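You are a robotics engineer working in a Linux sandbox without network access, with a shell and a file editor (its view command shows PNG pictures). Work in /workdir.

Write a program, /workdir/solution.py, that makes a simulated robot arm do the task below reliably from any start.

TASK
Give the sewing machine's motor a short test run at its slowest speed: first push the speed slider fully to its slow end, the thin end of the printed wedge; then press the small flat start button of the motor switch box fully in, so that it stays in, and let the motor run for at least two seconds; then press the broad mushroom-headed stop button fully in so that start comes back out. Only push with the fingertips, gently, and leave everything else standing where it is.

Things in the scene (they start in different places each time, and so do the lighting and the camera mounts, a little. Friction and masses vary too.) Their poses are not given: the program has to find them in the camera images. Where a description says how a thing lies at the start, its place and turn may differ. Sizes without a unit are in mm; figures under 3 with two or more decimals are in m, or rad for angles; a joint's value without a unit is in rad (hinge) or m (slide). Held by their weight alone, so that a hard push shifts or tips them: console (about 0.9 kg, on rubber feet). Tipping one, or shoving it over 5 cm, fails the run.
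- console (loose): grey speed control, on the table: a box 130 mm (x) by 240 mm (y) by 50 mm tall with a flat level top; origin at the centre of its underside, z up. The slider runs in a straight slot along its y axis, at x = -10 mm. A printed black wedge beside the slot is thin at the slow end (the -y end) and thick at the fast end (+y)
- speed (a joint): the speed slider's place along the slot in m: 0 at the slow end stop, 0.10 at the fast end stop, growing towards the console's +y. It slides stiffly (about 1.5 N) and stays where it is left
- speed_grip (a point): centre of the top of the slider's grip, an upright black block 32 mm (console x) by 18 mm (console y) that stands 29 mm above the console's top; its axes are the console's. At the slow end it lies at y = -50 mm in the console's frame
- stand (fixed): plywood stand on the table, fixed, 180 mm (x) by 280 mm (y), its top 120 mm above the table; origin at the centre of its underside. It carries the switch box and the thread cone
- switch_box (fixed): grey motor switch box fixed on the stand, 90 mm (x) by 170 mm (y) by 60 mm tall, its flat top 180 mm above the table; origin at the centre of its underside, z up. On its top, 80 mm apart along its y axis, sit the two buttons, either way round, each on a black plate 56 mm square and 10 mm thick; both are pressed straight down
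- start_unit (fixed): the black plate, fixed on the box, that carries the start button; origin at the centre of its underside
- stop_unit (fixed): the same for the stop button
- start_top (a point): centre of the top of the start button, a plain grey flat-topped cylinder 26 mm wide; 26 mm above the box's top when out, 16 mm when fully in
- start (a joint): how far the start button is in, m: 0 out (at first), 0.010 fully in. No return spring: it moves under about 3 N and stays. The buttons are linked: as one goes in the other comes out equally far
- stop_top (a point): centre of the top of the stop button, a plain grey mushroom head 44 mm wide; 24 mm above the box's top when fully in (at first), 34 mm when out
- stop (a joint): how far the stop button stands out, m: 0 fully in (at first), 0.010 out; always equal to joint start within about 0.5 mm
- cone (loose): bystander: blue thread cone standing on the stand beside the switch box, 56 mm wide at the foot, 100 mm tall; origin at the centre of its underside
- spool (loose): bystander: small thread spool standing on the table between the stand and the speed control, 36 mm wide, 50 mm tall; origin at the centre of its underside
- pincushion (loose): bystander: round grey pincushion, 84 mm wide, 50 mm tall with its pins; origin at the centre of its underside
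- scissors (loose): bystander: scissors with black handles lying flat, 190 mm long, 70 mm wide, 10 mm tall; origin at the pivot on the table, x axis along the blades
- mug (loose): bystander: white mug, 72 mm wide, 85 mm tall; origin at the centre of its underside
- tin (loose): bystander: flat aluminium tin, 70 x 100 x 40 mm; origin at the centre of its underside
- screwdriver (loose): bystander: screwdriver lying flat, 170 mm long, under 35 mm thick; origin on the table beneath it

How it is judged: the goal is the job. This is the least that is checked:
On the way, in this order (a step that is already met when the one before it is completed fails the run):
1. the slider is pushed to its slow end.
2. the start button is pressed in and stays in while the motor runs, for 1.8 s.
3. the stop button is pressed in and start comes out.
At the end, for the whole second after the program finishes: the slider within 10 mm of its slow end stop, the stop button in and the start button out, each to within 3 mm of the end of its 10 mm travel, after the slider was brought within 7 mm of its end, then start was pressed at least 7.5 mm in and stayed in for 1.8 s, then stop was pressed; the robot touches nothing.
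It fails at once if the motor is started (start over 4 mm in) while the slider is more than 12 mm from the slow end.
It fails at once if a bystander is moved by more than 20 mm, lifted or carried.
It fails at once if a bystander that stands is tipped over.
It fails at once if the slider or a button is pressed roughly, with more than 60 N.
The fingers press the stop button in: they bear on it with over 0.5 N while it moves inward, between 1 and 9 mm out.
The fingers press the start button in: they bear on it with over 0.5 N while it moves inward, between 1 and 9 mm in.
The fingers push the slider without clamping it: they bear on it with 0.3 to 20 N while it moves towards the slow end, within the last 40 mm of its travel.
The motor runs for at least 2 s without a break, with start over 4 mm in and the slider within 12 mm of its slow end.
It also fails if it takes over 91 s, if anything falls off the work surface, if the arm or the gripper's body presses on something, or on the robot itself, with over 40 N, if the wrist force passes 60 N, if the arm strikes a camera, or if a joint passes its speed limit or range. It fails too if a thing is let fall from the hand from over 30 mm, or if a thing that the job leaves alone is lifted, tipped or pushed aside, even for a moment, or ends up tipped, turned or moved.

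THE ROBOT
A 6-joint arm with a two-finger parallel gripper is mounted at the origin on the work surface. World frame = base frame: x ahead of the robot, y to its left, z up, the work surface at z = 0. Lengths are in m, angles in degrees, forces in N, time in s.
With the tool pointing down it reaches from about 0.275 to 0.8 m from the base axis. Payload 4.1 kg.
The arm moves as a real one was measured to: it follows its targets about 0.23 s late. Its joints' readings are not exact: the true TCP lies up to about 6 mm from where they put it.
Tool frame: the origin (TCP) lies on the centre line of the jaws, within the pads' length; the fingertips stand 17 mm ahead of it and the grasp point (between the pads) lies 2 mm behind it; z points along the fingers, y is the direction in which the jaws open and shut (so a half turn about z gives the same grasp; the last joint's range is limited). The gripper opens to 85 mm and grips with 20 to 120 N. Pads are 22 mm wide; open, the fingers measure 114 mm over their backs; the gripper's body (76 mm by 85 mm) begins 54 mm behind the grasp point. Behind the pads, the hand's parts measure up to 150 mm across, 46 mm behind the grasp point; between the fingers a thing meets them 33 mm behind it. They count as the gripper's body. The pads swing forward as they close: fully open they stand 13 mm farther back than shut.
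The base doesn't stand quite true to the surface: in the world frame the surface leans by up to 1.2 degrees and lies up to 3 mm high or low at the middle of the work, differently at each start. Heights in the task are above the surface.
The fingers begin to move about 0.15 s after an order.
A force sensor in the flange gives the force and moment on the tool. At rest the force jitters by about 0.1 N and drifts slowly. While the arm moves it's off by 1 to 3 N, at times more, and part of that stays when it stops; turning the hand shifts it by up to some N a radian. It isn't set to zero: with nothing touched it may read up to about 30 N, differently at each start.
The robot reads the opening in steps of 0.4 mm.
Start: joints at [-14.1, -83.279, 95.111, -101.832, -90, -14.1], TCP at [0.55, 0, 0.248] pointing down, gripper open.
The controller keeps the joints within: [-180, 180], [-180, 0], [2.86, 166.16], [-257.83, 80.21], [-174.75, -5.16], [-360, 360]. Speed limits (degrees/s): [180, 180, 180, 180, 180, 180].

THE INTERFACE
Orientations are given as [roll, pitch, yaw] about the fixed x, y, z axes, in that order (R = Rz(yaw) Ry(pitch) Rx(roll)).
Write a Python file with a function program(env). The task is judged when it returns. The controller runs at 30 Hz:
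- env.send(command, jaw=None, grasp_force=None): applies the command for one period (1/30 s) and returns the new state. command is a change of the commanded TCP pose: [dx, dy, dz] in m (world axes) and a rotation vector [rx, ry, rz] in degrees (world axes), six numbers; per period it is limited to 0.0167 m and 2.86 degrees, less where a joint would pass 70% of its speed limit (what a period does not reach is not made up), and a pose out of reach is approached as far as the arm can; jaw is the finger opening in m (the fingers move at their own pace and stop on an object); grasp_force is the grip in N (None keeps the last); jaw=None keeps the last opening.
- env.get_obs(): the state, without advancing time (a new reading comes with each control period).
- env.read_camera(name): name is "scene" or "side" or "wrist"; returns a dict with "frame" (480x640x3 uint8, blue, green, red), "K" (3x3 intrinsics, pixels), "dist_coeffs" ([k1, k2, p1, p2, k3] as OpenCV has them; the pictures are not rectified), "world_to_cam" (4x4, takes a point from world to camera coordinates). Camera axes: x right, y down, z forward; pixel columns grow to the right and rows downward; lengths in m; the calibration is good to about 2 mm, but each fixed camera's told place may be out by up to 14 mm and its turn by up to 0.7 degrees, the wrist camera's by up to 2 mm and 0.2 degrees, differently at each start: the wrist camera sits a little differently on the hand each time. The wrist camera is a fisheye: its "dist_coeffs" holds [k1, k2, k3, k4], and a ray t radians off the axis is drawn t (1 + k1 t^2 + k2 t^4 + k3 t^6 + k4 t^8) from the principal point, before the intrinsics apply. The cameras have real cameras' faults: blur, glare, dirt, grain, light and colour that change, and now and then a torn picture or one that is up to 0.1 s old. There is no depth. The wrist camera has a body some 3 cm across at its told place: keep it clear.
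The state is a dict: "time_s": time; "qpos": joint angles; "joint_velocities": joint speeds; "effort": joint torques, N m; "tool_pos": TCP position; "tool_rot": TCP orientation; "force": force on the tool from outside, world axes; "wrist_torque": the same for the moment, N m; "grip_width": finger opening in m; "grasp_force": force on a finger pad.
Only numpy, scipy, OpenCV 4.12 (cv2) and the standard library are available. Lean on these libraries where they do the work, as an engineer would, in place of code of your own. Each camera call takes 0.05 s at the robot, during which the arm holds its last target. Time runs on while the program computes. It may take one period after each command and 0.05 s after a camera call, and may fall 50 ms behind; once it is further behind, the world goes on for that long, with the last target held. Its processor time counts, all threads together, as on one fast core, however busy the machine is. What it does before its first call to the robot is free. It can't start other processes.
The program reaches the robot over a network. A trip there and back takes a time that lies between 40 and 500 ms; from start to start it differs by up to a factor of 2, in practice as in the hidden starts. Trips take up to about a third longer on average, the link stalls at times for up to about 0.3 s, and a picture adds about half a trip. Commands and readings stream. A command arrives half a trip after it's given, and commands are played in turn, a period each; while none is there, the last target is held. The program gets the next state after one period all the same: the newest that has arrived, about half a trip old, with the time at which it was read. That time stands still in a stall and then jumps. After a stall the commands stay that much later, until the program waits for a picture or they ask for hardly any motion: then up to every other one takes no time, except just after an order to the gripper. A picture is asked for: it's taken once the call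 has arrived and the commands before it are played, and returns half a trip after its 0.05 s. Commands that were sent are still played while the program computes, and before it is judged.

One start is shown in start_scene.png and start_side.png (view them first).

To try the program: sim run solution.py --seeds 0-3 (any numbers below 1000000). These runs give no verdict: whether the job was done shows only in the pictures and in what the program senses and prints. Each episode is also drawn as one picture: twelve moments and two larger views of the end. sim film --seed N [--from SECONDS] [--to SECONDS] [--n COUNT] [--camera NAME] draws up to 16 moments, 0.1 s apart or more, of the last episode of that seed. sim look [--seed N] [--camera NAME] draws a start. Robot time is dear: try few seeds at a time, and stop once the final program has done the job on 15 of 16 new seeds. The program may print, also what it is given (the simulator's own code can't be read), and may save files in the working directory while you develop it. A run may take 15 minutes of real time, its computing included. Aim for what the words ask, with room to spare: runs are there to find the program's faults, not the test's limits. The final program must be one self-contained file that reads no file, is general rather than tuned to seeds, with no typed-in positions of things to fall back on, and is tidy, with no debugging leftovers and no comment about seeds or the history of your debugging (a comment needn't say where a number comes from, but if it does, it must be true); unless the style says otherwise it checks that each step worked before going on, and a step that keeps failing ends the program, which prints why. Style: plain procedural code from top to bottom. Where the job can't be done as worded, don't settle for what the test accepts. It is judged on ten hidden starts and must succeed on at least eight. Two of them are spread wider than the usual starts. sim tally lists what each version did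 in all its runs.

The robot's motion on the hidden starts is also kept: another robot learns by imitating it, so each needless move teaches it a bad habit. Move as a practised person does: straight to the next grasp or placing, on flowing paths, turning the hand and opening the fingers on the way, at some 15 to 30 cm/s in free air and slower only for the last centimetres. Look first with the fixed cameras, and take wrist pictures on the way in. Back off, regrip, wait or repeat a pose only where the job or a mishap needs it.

View /workdir/start_scene.png

View /workdir/start_side.png

```bash
cd /workdir; ls -la; sim --help; sim run --help; sim look --help; sim film --help; nproc; python3 -V
```

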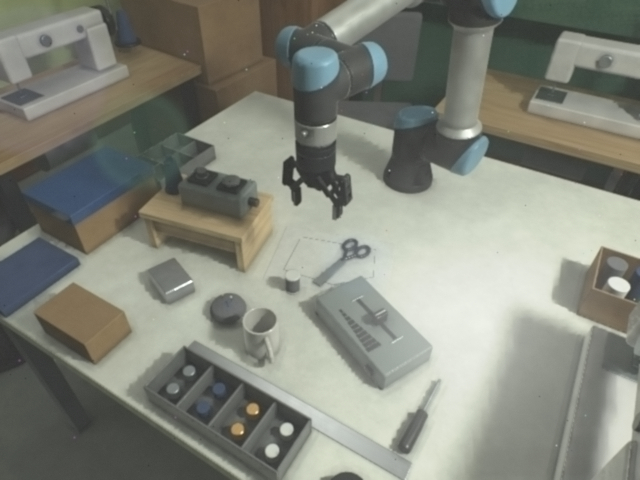

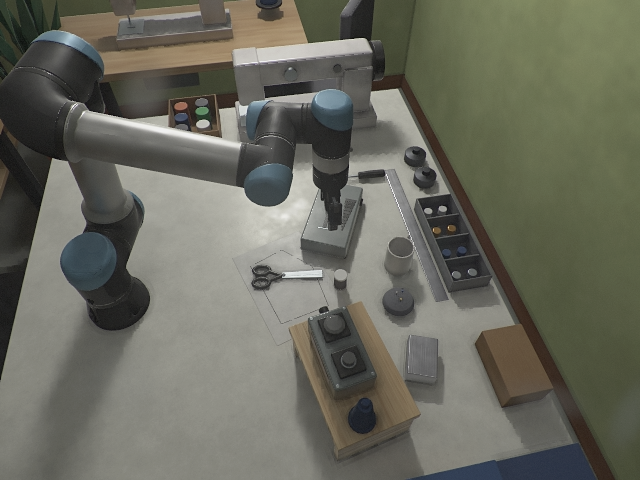

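```text
total 748
drwxr-xr-x  3 agent agent   4096 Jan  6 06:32 .
drwxr-xr-x 23 root  root    4096 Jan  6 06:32 ..
drwxr-xr-x  2 agent agent   4096 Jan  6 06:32 pics
-rw-r--r--  1 agent agent 353656 Jan  1  1970 start_scene.png
-rw-r--r--  1 agent agent 393275 Jan  1  1970 start_side.png
usage: sim [-h] {run,look,film,tally} ...

positional arguments:
  {run,look,film,tally}

options:
  -h, --help            show this help message and exit
usage: sim run [-h] [--seeds SEEDS] [--film] program

positional arguments:
  program

options:
  -h, --help     show this help message and exit
  --seeds SEEDS
  --film
usage: sim look [-h] [--seed SEED] [--camera CAMERA]

options:
  -h, --help       show this help message and exit
  --seed SEED
  --camera CAMERA
usage: sim film [-h] [--seed SEED] [--from START] [--to STOP] [--n N]
                [--camera CAMERA]

options:
  -h, --help       show this help message and exit
  --seed SEED
  --from START
  --to STOP
  --n N
  --camera CAMERA
4
Python 3.13.15
```

```bash
cd /workdir; for s in 0 1 2; do sim look --seed $s; done; sim look --seed 0 --camera wrist; ls -la . pics
```

```text
picture: /workdir/pics/look_1.png
picture: /workdir/pics/look_2.png
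picture: /workdir/pics/look_3.png
picture: /workdir/pics/look_4.png
.:
total 748
drwxr-xr-x  3 agent agent   4096 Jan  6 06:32 .
drwxr-xr-x 23 root  root    4096 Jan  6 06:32 ..
drwxr-xr-x  2 agent agent   4096 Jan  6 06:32 pics
-rw-r--r--  1 agent agent 353656 Jan  1  1970 start_scene.png
-rw-r--r--  1 agent agent 393275 Jan  1  1970 start_side.png

pics:
total 1416
drwxr-xr-x 2 agent agent   4096 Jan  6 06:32 .
drwxr-xr-x 3 agent agent   4096 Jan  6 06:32 ..
-rw-r--r-- 1 agent agent 402782 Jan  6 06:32 look_1.png
-rw-r--r-- 1 agent agent 354988 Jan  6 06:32 look_2.png
-rw-r--r-- 1 agent agent 376460 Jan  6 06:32 look_3.png
-rw-r--r-- 1 agent agent 303018 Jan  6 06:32 look_4.png
```

View /workdir/pics/look_1.png

View /workdir/pics/look_2.png

View /workdir/pics/look_3.png

View /workdir/pics/look_4.png

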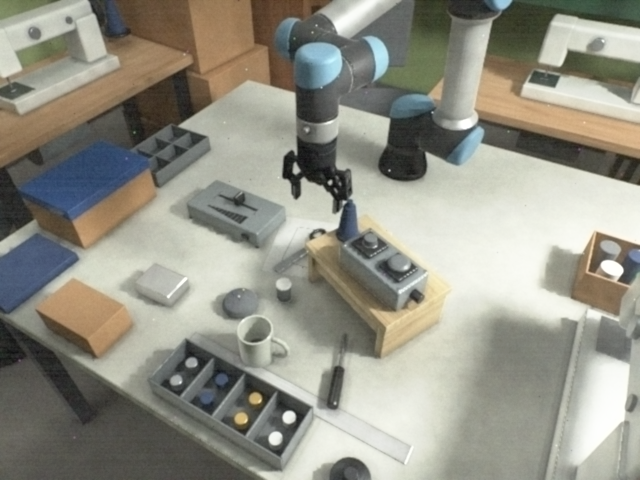

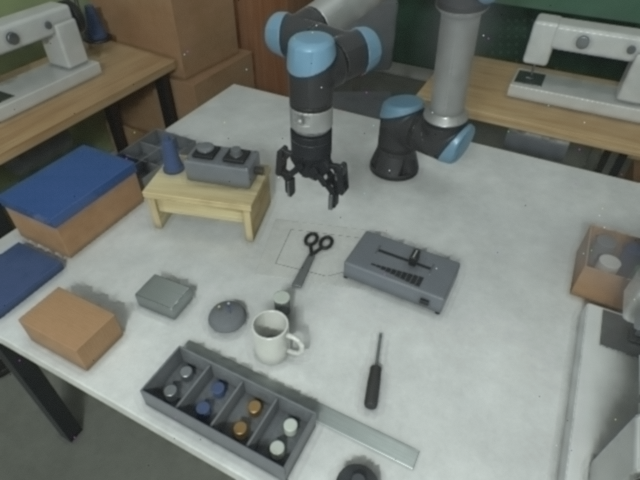

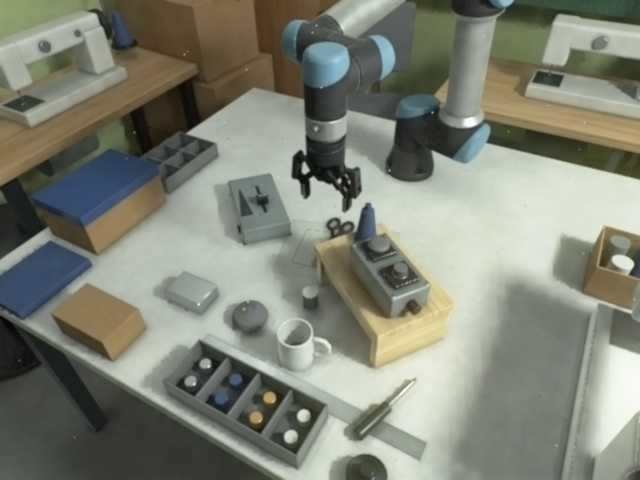

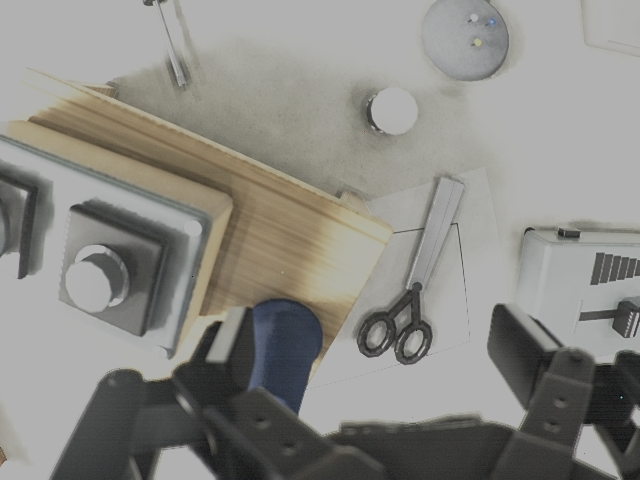

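```bash
cd /workdir; mkdir -p dev data; cat > dev/cap.py <<'E'
import pickle, time, os, numpy as np
def program(env):
    d={'obs':env.get_obs()}
    for n in ('scene','side','wrist'):
        d[n]=env.read_camera(n)
    o=env.get_obs()
    tag='%08x'%(int(abs(d['scene']['world_to_cam']).sum()*1e9)%2**32)
    print(tag,'t',d['obs']['time_s'],o['time_s'])
    pickle.dump(d,open('/workdir/data/cap_%s.pkl'%tag,'wb'))
E
time sim run dev/cap.py --seeds 0-3; ls data pics
```

```text
seed 0: ran (2.26 s)
  peaks (forces smoothed over 0.04 s; joint_speed as a share of its limit): {'wrist_N': 0.02, 'joint_speed': 0.0}
  printed:
    cb0f20fd t 0.0 0.875
seed 1: ran (2.08 s)
  peaks (forces smoothed over 0.04 s; joint_speed as a share of its limit): {'wrist_N': 0.02, 'joint_speed': 0.0}
  printed:
    c7556741 t 0.0 0.7167
seed 2: ran (2.5 s)
  peaks (forces smoothed over 0.04 s; joint_speed as a share of its limit): {'wrist_N': 0.02, 'joint_speed': 0.0}
  printed:
    cbfa84d6 t 0.0 1.075
seed 3: ran (2.1 s)
  peaks (forces smoothed over 0.04 s; joint_speed as a share of its limit): {'wrist_N': 0.02, 'joint_speed': 0.0}
  printed:
    cc93c6d7 t 0.0 0.725
4 run
data:
cap_c7556741.pkl
cap_cb0f20fd.pkl
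cap_cbfa84d6.pkl
cap_cc93c6d7.pkl

pics:
look_1.png
look_2.png
look_3.png
look_4.png

real	0m6.006s
user	0m0.030s
sys	0m0.004s
```

```bash
cd /workdir; sim run dev/cap.py --seeds 4-27 | grep -E ' t ' | tee data/tags.txt; python3 - <<'E'
import pickle,numpy as np
np.set_printoptions(precision=4,suppress=True)
for t in ['cb0f20fd','c7556741']:
    d=pickle.load(open(f'data/cap_{t}.pkl','rb'))
    print(d['obs'])
    for n in ('scene','side','wrist'):
        c=d[n]; print(n,c.keys(),c['K'],c['dist_coeffs']); print(np.linalg.inv(c['world_to_cam']))
E
```

```text
    c6b852bf t 0.0 1.0667
    cde60b88 t 0.0 1.1833
    ca527420 t 0.0 0.95
    c781febc t 0.0 0.6833
    c8b6ce59 t 0.0 1.0
    c9bd6c63 t 0.0 0.8667
    cd30ad15 t 0.0 0.7083
    ca53d941 t 0.0 0.6833
    cdaf8d25 t 0.0 0.8167
    c6d48809 t 0.0 0.8
    cc63a02b t 0.0 1.2
    c96fda53 t 0.0 0.7833
    caaa01fc t 0.0 1.0
    c8423825 t 0.0 0.9917
    c953fcfd t 0.0 0.9667
    c8ae0f7e t 0.0 0.9833
    cb4c3f81 t 0.0 0.7417
    c8798027 t 0.0 0.925
    ca82ae9d t 0.0 0.85
    c8186a2c t 0.0 0.9167
    cbc5f2b5 t 0.0 0.7667
    cacbae11 t 0.0 0.7417
    c9aba1fd t 0.0 0.9917
    cbcfbc96 t 0.0 1.15
{'time_s': 0.0, 'qpos': array([ -14.1016,  -83.2801,   95.1128, -101.8316,  -90.0002,  -14.103 ]), 'joint_velocities': array([ 0.038 , -0.0187, -0.0816, -0.0272, -0.0234,  0.0058]), 'effort': array([ -0.3436, -28.0055, -22.6475,  -2.5194,  -0.0147,   0.0055]), 'tool_pos': array([0.55  , 0.    , 0.2483]), 'tool_rot': array([-179.9999,    0.0012,    0.0014]), 'force': array([ 3.248 ,  5.9309, -9.9144]), 'wrist_torque': array([ 0.1084, -0.0879, -0.0161]), 'grasp_force': 0.0, 'grip_width': 0.08532000000000001}
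scene dict_keys(['frame', 'K', 'dist_coeffs', 'world_to_cam']) [[474.5333   0.     314.8333]
 [  0.     474.5333 242.9667]
 [  0.       0.       1.    ]] [0.0033 0.     0.     0.     0.    ]
[[-0.4917  0.5948 -0.636   1.2094]
 [ 0.8705  0.3556 -0.3403  0.3579]
 [ 0.0238 -0.7209 -0.6926  0.8672]
 [ 0.      0.      0.      1.    ]]
side dict_keys(['frame', 'K', 'dist_coeffs', 'world_to_cam']) [[462.02     0.     323.1533]
 [  0.     462.16   241.6267]
 [  0.       0.       1.    ]] [ 0.0059 -0.0444 -0.0001 -0.0001  0.03  ]
[[ 0.9706 -0.1886  0.1499  0.3855]
 [-0.2408 -0.7462  0.6206 -0.7187]
 [-0.0052 -0.6384 -0.7697  1.0117]
 [ 0.      0.      0.      1.    ]]
wrist dict_keys(['frame', 'K', 'dist_coeffs', 'world_to_cam']) [[419.3   0.  319.5]
 [  0.  419.  239.5]
 [  0.    0.    1. ]] [-0.012  0.     0.     0.   ]
[[-0.0003 -0.9635 -0.2677  0.6188]
 [-1.      0.0001  0.0008  0.02  ]
 [-0.0007  0.2677 -0.9635  0.3724]
 [ 0.      0.      0.      1.    ]]
{'time_s': 0.0, 'qpos': array([ -14.1003,  -83.2787,   95.1115, -101.8322,  -90.0002,  -14.1003]), 'joint_velocities': array([ 0.0001,  0.0255, -0.0347, -0.0402,  0.1272,  0.0439]), 'effort': array([ -0.1002, -27.5281, -22.7158,  -2.5381,   0.0262,   0.0129]), 'tool_pos': array([0.55  , 0.    , 0.2483]), 'tool_rot': array([179.9999,   0.0005,   0.    ]), 'force': array([ 0.7971, -5.8763, -2.5626]), 'wrist_torque': array([-0.0103,  0.0422, -0.0865]), 'grasp_force': 0.0, 'grip_width': 0.08532000000000001}
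scene dict_keys(['frame', 'K', 'dist_coeffs', 'world_to_cam']) [[474.5333   0.     314.8333]
 [  0.     474.5333 242.9667]
 [  0.       0.       1.    ]] [0.0033 0.     0.     0.     0.    ]
[[-0.4628  0.589  -0.6625  1.2288]
 [ 0.8863  0.321  -0.3338  0.3494]
 [ 0.0161 -0.7417 -0.6706  0.803 ]
 [ 0.      0.      0.      1.    ]]
side dict_keys(['frame', 'K', 'dist_coeffs', 'world_to_cam']) [[462.02     0.     323.1533]
 [  0.     462.16   241.6267]
 [  0.       0.       1.    ]] [ 0.0059 -0.0444 -0.0001 -0.0001  0.03  ]
[[ 0.9622 -0.2346  0.1385  0.402 ]
 [-0.27   -0.7535  0.5995 -0.6928]
 [-0.0363 -0.6142 -0.7883  1.0355]
 [ 0.      0.      0.      1.    ]]
wrist dict_keys(['frame', 'K', 'dist_coeffs', 'world_to_cam']) [[419.3   0.  319.5]
 [  0.  419.  239.5]
 [  0.    0.    1. ]] [-0.012  0.     0.     0.   ]
[[-0.0003 -0.9635 -0.2677  0.6188]
 [-1.      0.0001  0.0008  0.0201]
 [-0.0007  0.2677 -0.9635  0.3724]
 [ 0.      0.      0.      1.    ]]
```

```bash
cd /workdir; cat > dev/common.py <<'E'
import pickle,numpy as np,cv2
np.set_printoptions(precision=4,suppress=True,linewidth=160)
TAGS=['cb0f20fd','c7556741','cbfa84d6','cc93c6d7']+[l.split()[0] for l in open('/workdir/data/tags.txt')]
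def load(s): return pickle.load(open(f'/workdir/data/cap_{TAGS[s]}.pkl','rb'))
def sheet(ims,cols,path):
    while len(ims)%cols: ims.append(np.zeros_like(ims[0]))
    cv2.imwrite(path,np.vstack([np.hstack(ims[i:i+cols]) for i in range(0,len(ims),cols)]))
E
cd dev; python3 - <<'E'
from common import *
for n,sl in (('scene',np.s_[110:410,110:530]),('side',np.s_[130:480,190:510])):
    ims=[]
    for s in range(28):
        im=load(s)[n]['frame'][sl].copy(); cv2.putText(im,str(s),(5,20),0,.7,(0,0,255),2); ims.append(im)
    if n=='scene':
        sheet(ims[:16],4,f'../pics/{n}_a.png'); sheet(ims[16:],4,f'../pics/{n}_b.png')
    else:
        sheet(ims[:15],5,f'../pics/{n}_a.png'); sheet(ims[15:],5,f'../pics/{n}_b.png')
E
```

View /workdir/pics/scene_a.png

View /workdir/pics/side_a.png

View /workdir/pics/scene_b.png

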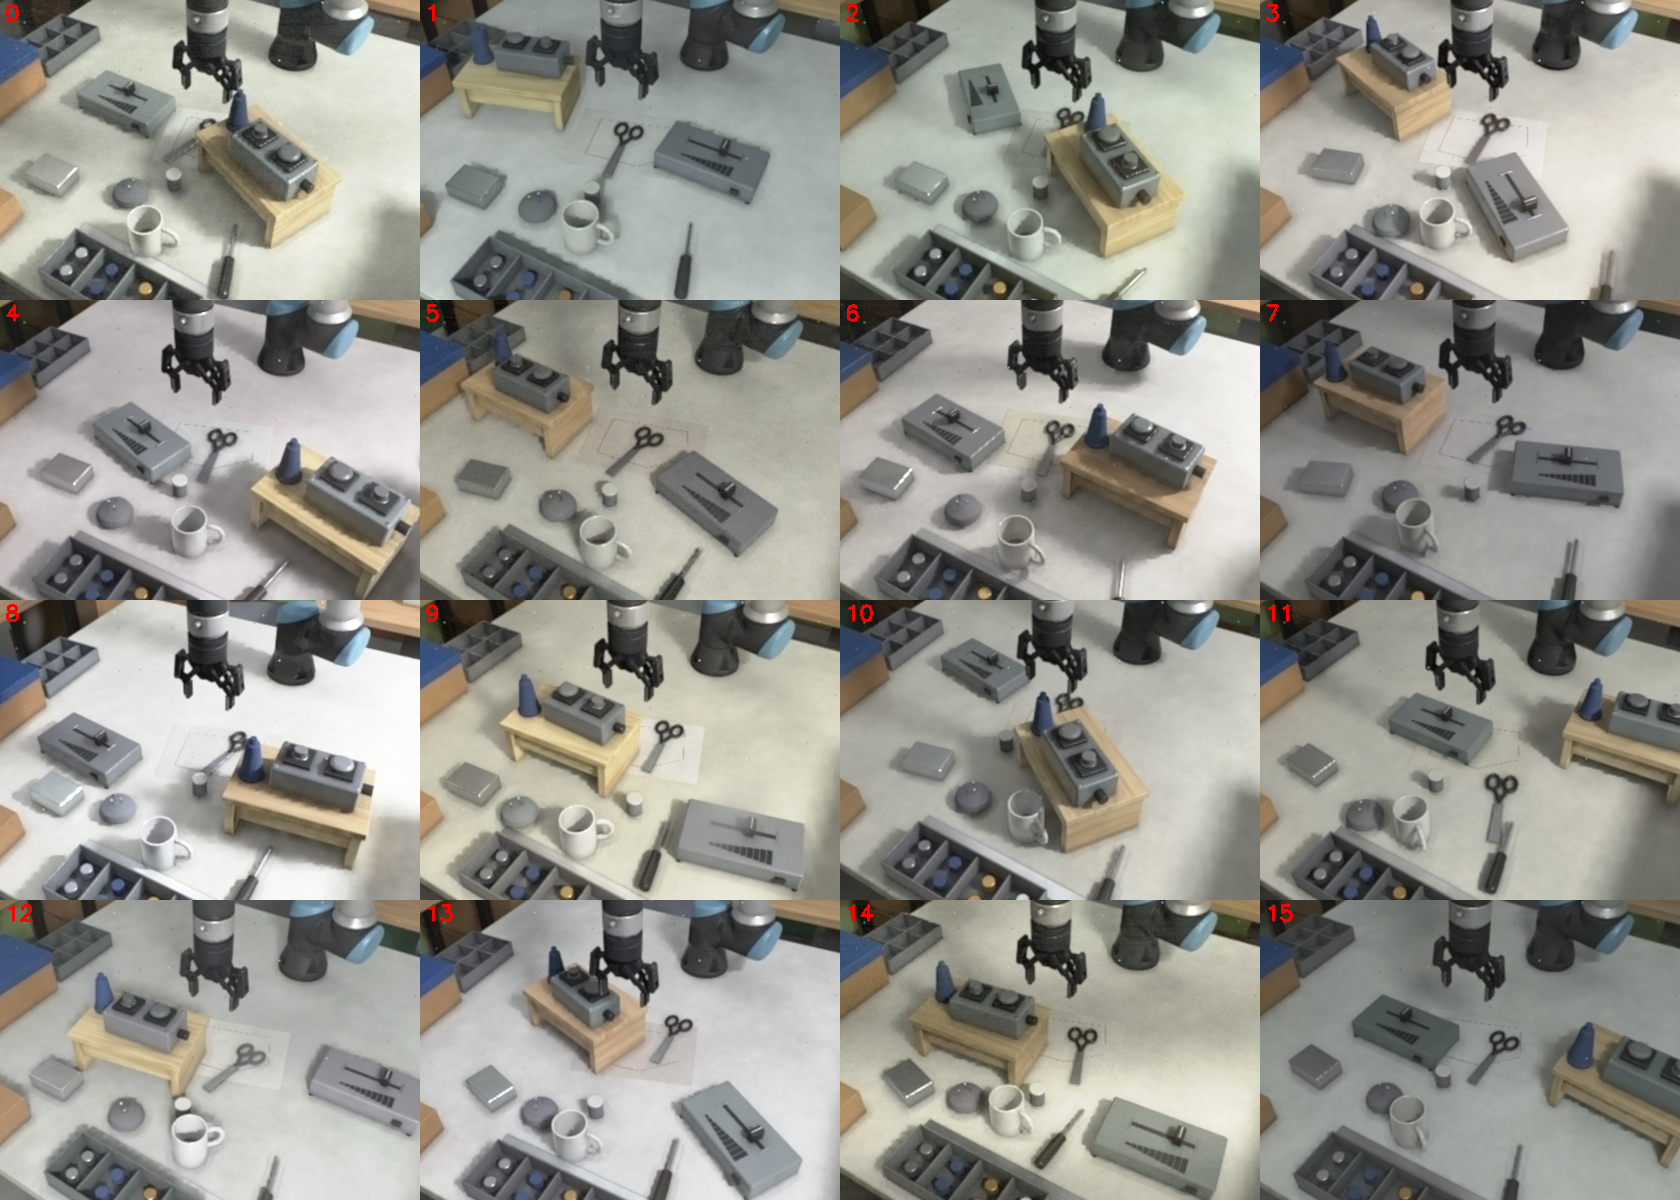

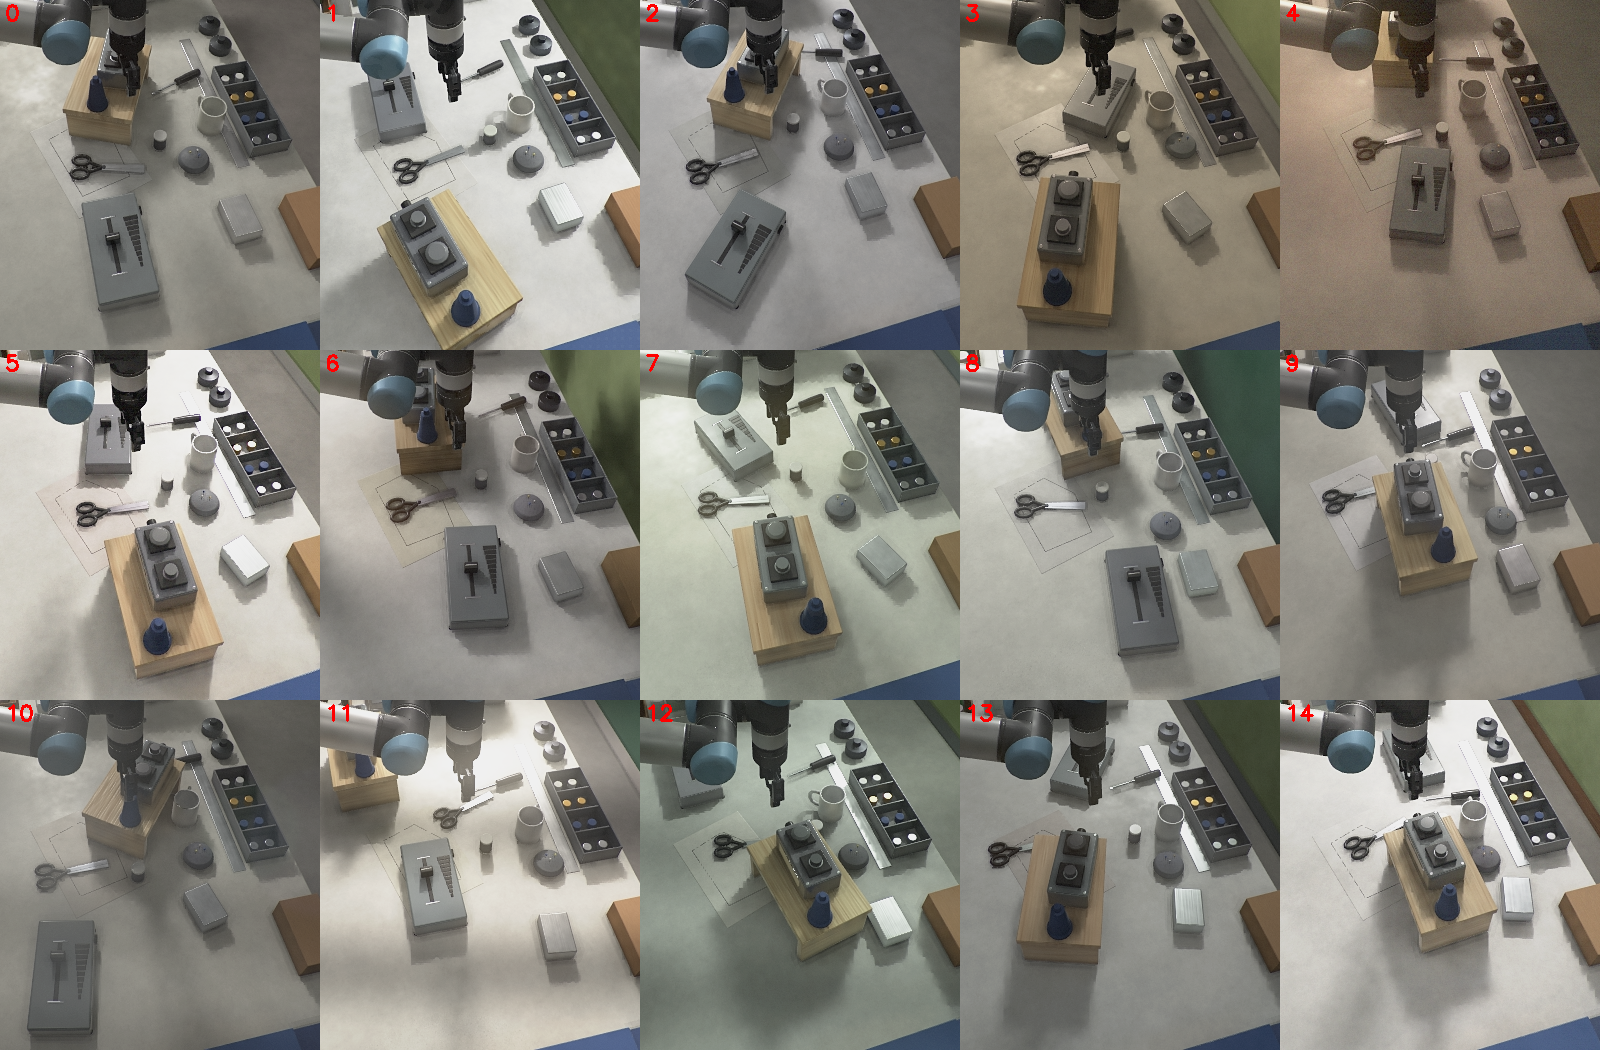

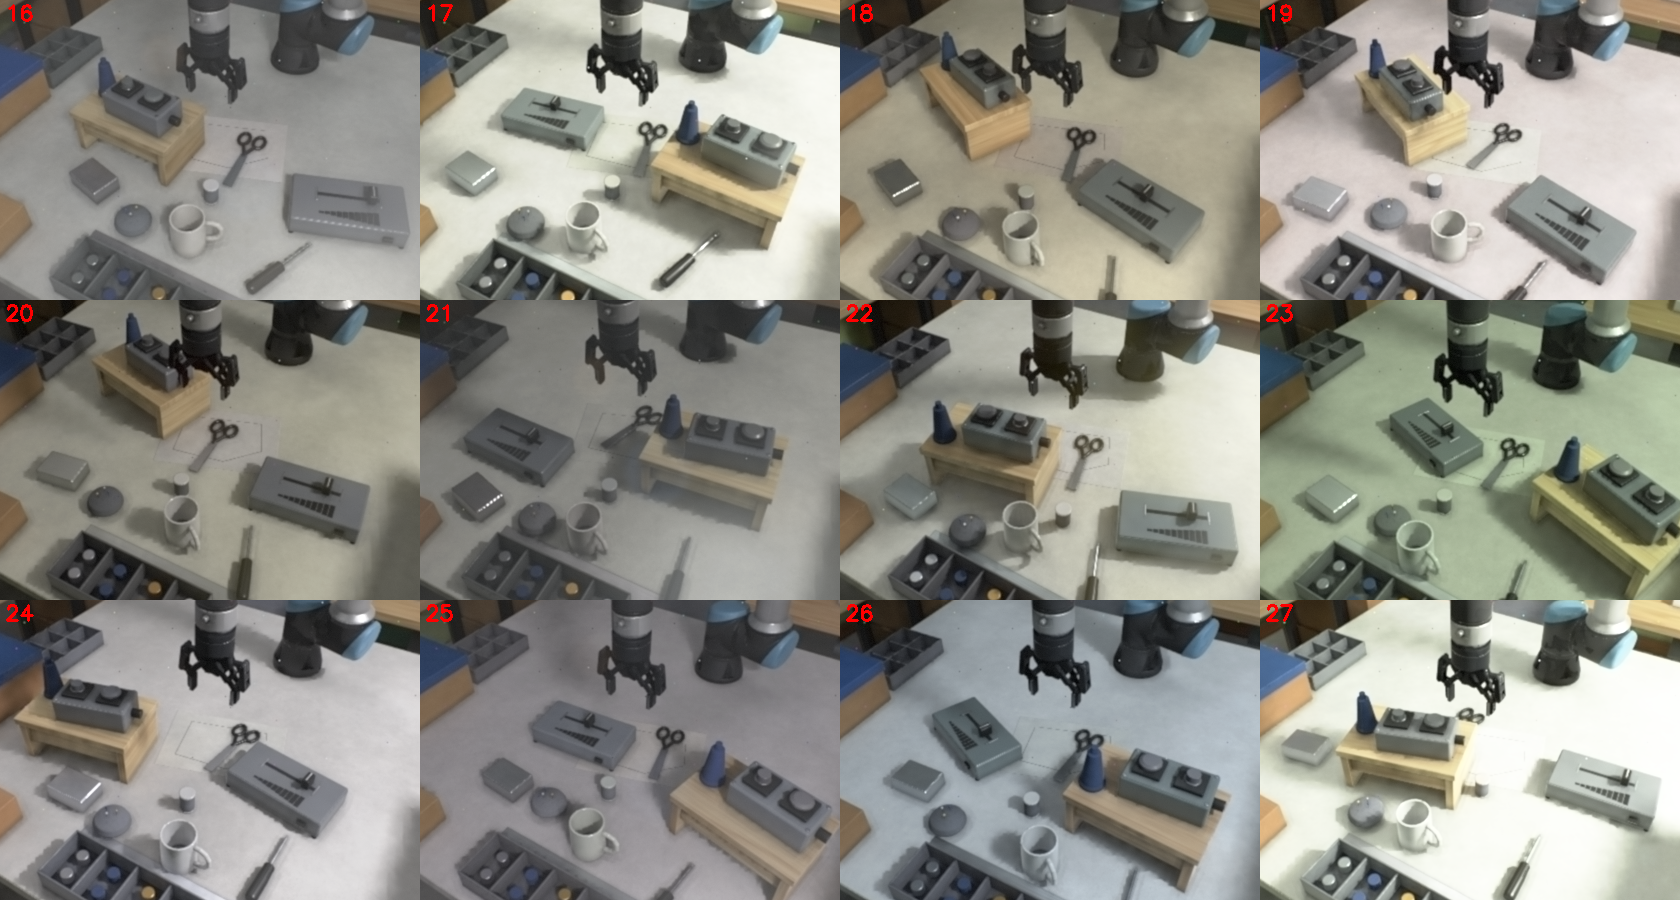

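```bash
cd /workdir/dev; cat >> common.py <<'E'
def project(cam,P,fish=False):
    T=cam['world_to_cam']; p=P@T[:3,:3].T+T[:3,3]
    sh=p.shape[:-1]; p=p.reshape(-1,1,3).astype(float)
    if len(cam['dist_coeffs'])==4:
        uv,_=cv2.fisheye.projectPoints(p,np.zeros(3),np.zeros(3),np.array(cam['K']),np.array(cam['dist_coeffs']))
    else: uv,_=cv2.projectPoints(p,np.zeros(3),np.zeros(3),np.array(cam['K']),np.array(cam['dist_coeffs']))
    return uv.reshape(*sh,2)
def rect(cam,z,x0,x1,y0,y1,res):
    X,Y=np.meshgrid(np.arange(x0,x1,res),np.arange(y1,y0,-res))
    uv=project(cam,np.dstack([X,Y,np.full_like(X,z)])).astype(np.float32)
    return cv2.remap(cam['frame'],uv,None,cv2.INTER_CUBIC)
E
python3 - <<'E'
from common import *
ims=[]
for s in (0,1,20):
    d=load(s)
    for n in ('scene','side'):
        for z in (.05,.19):
            ims.append(rect(d[n],z,.25,.85,-.5,.5,.0015))
sheet(ims[:8],4,'../pics/r.png')
ims=[load(s)['wrist']['frame'] for s in (1,2,3,9,10,12)]
sheet(ims,3,'../pics/w.png')
E
```

View /workdir/pics/r.png

View /workdir/pics/w.png

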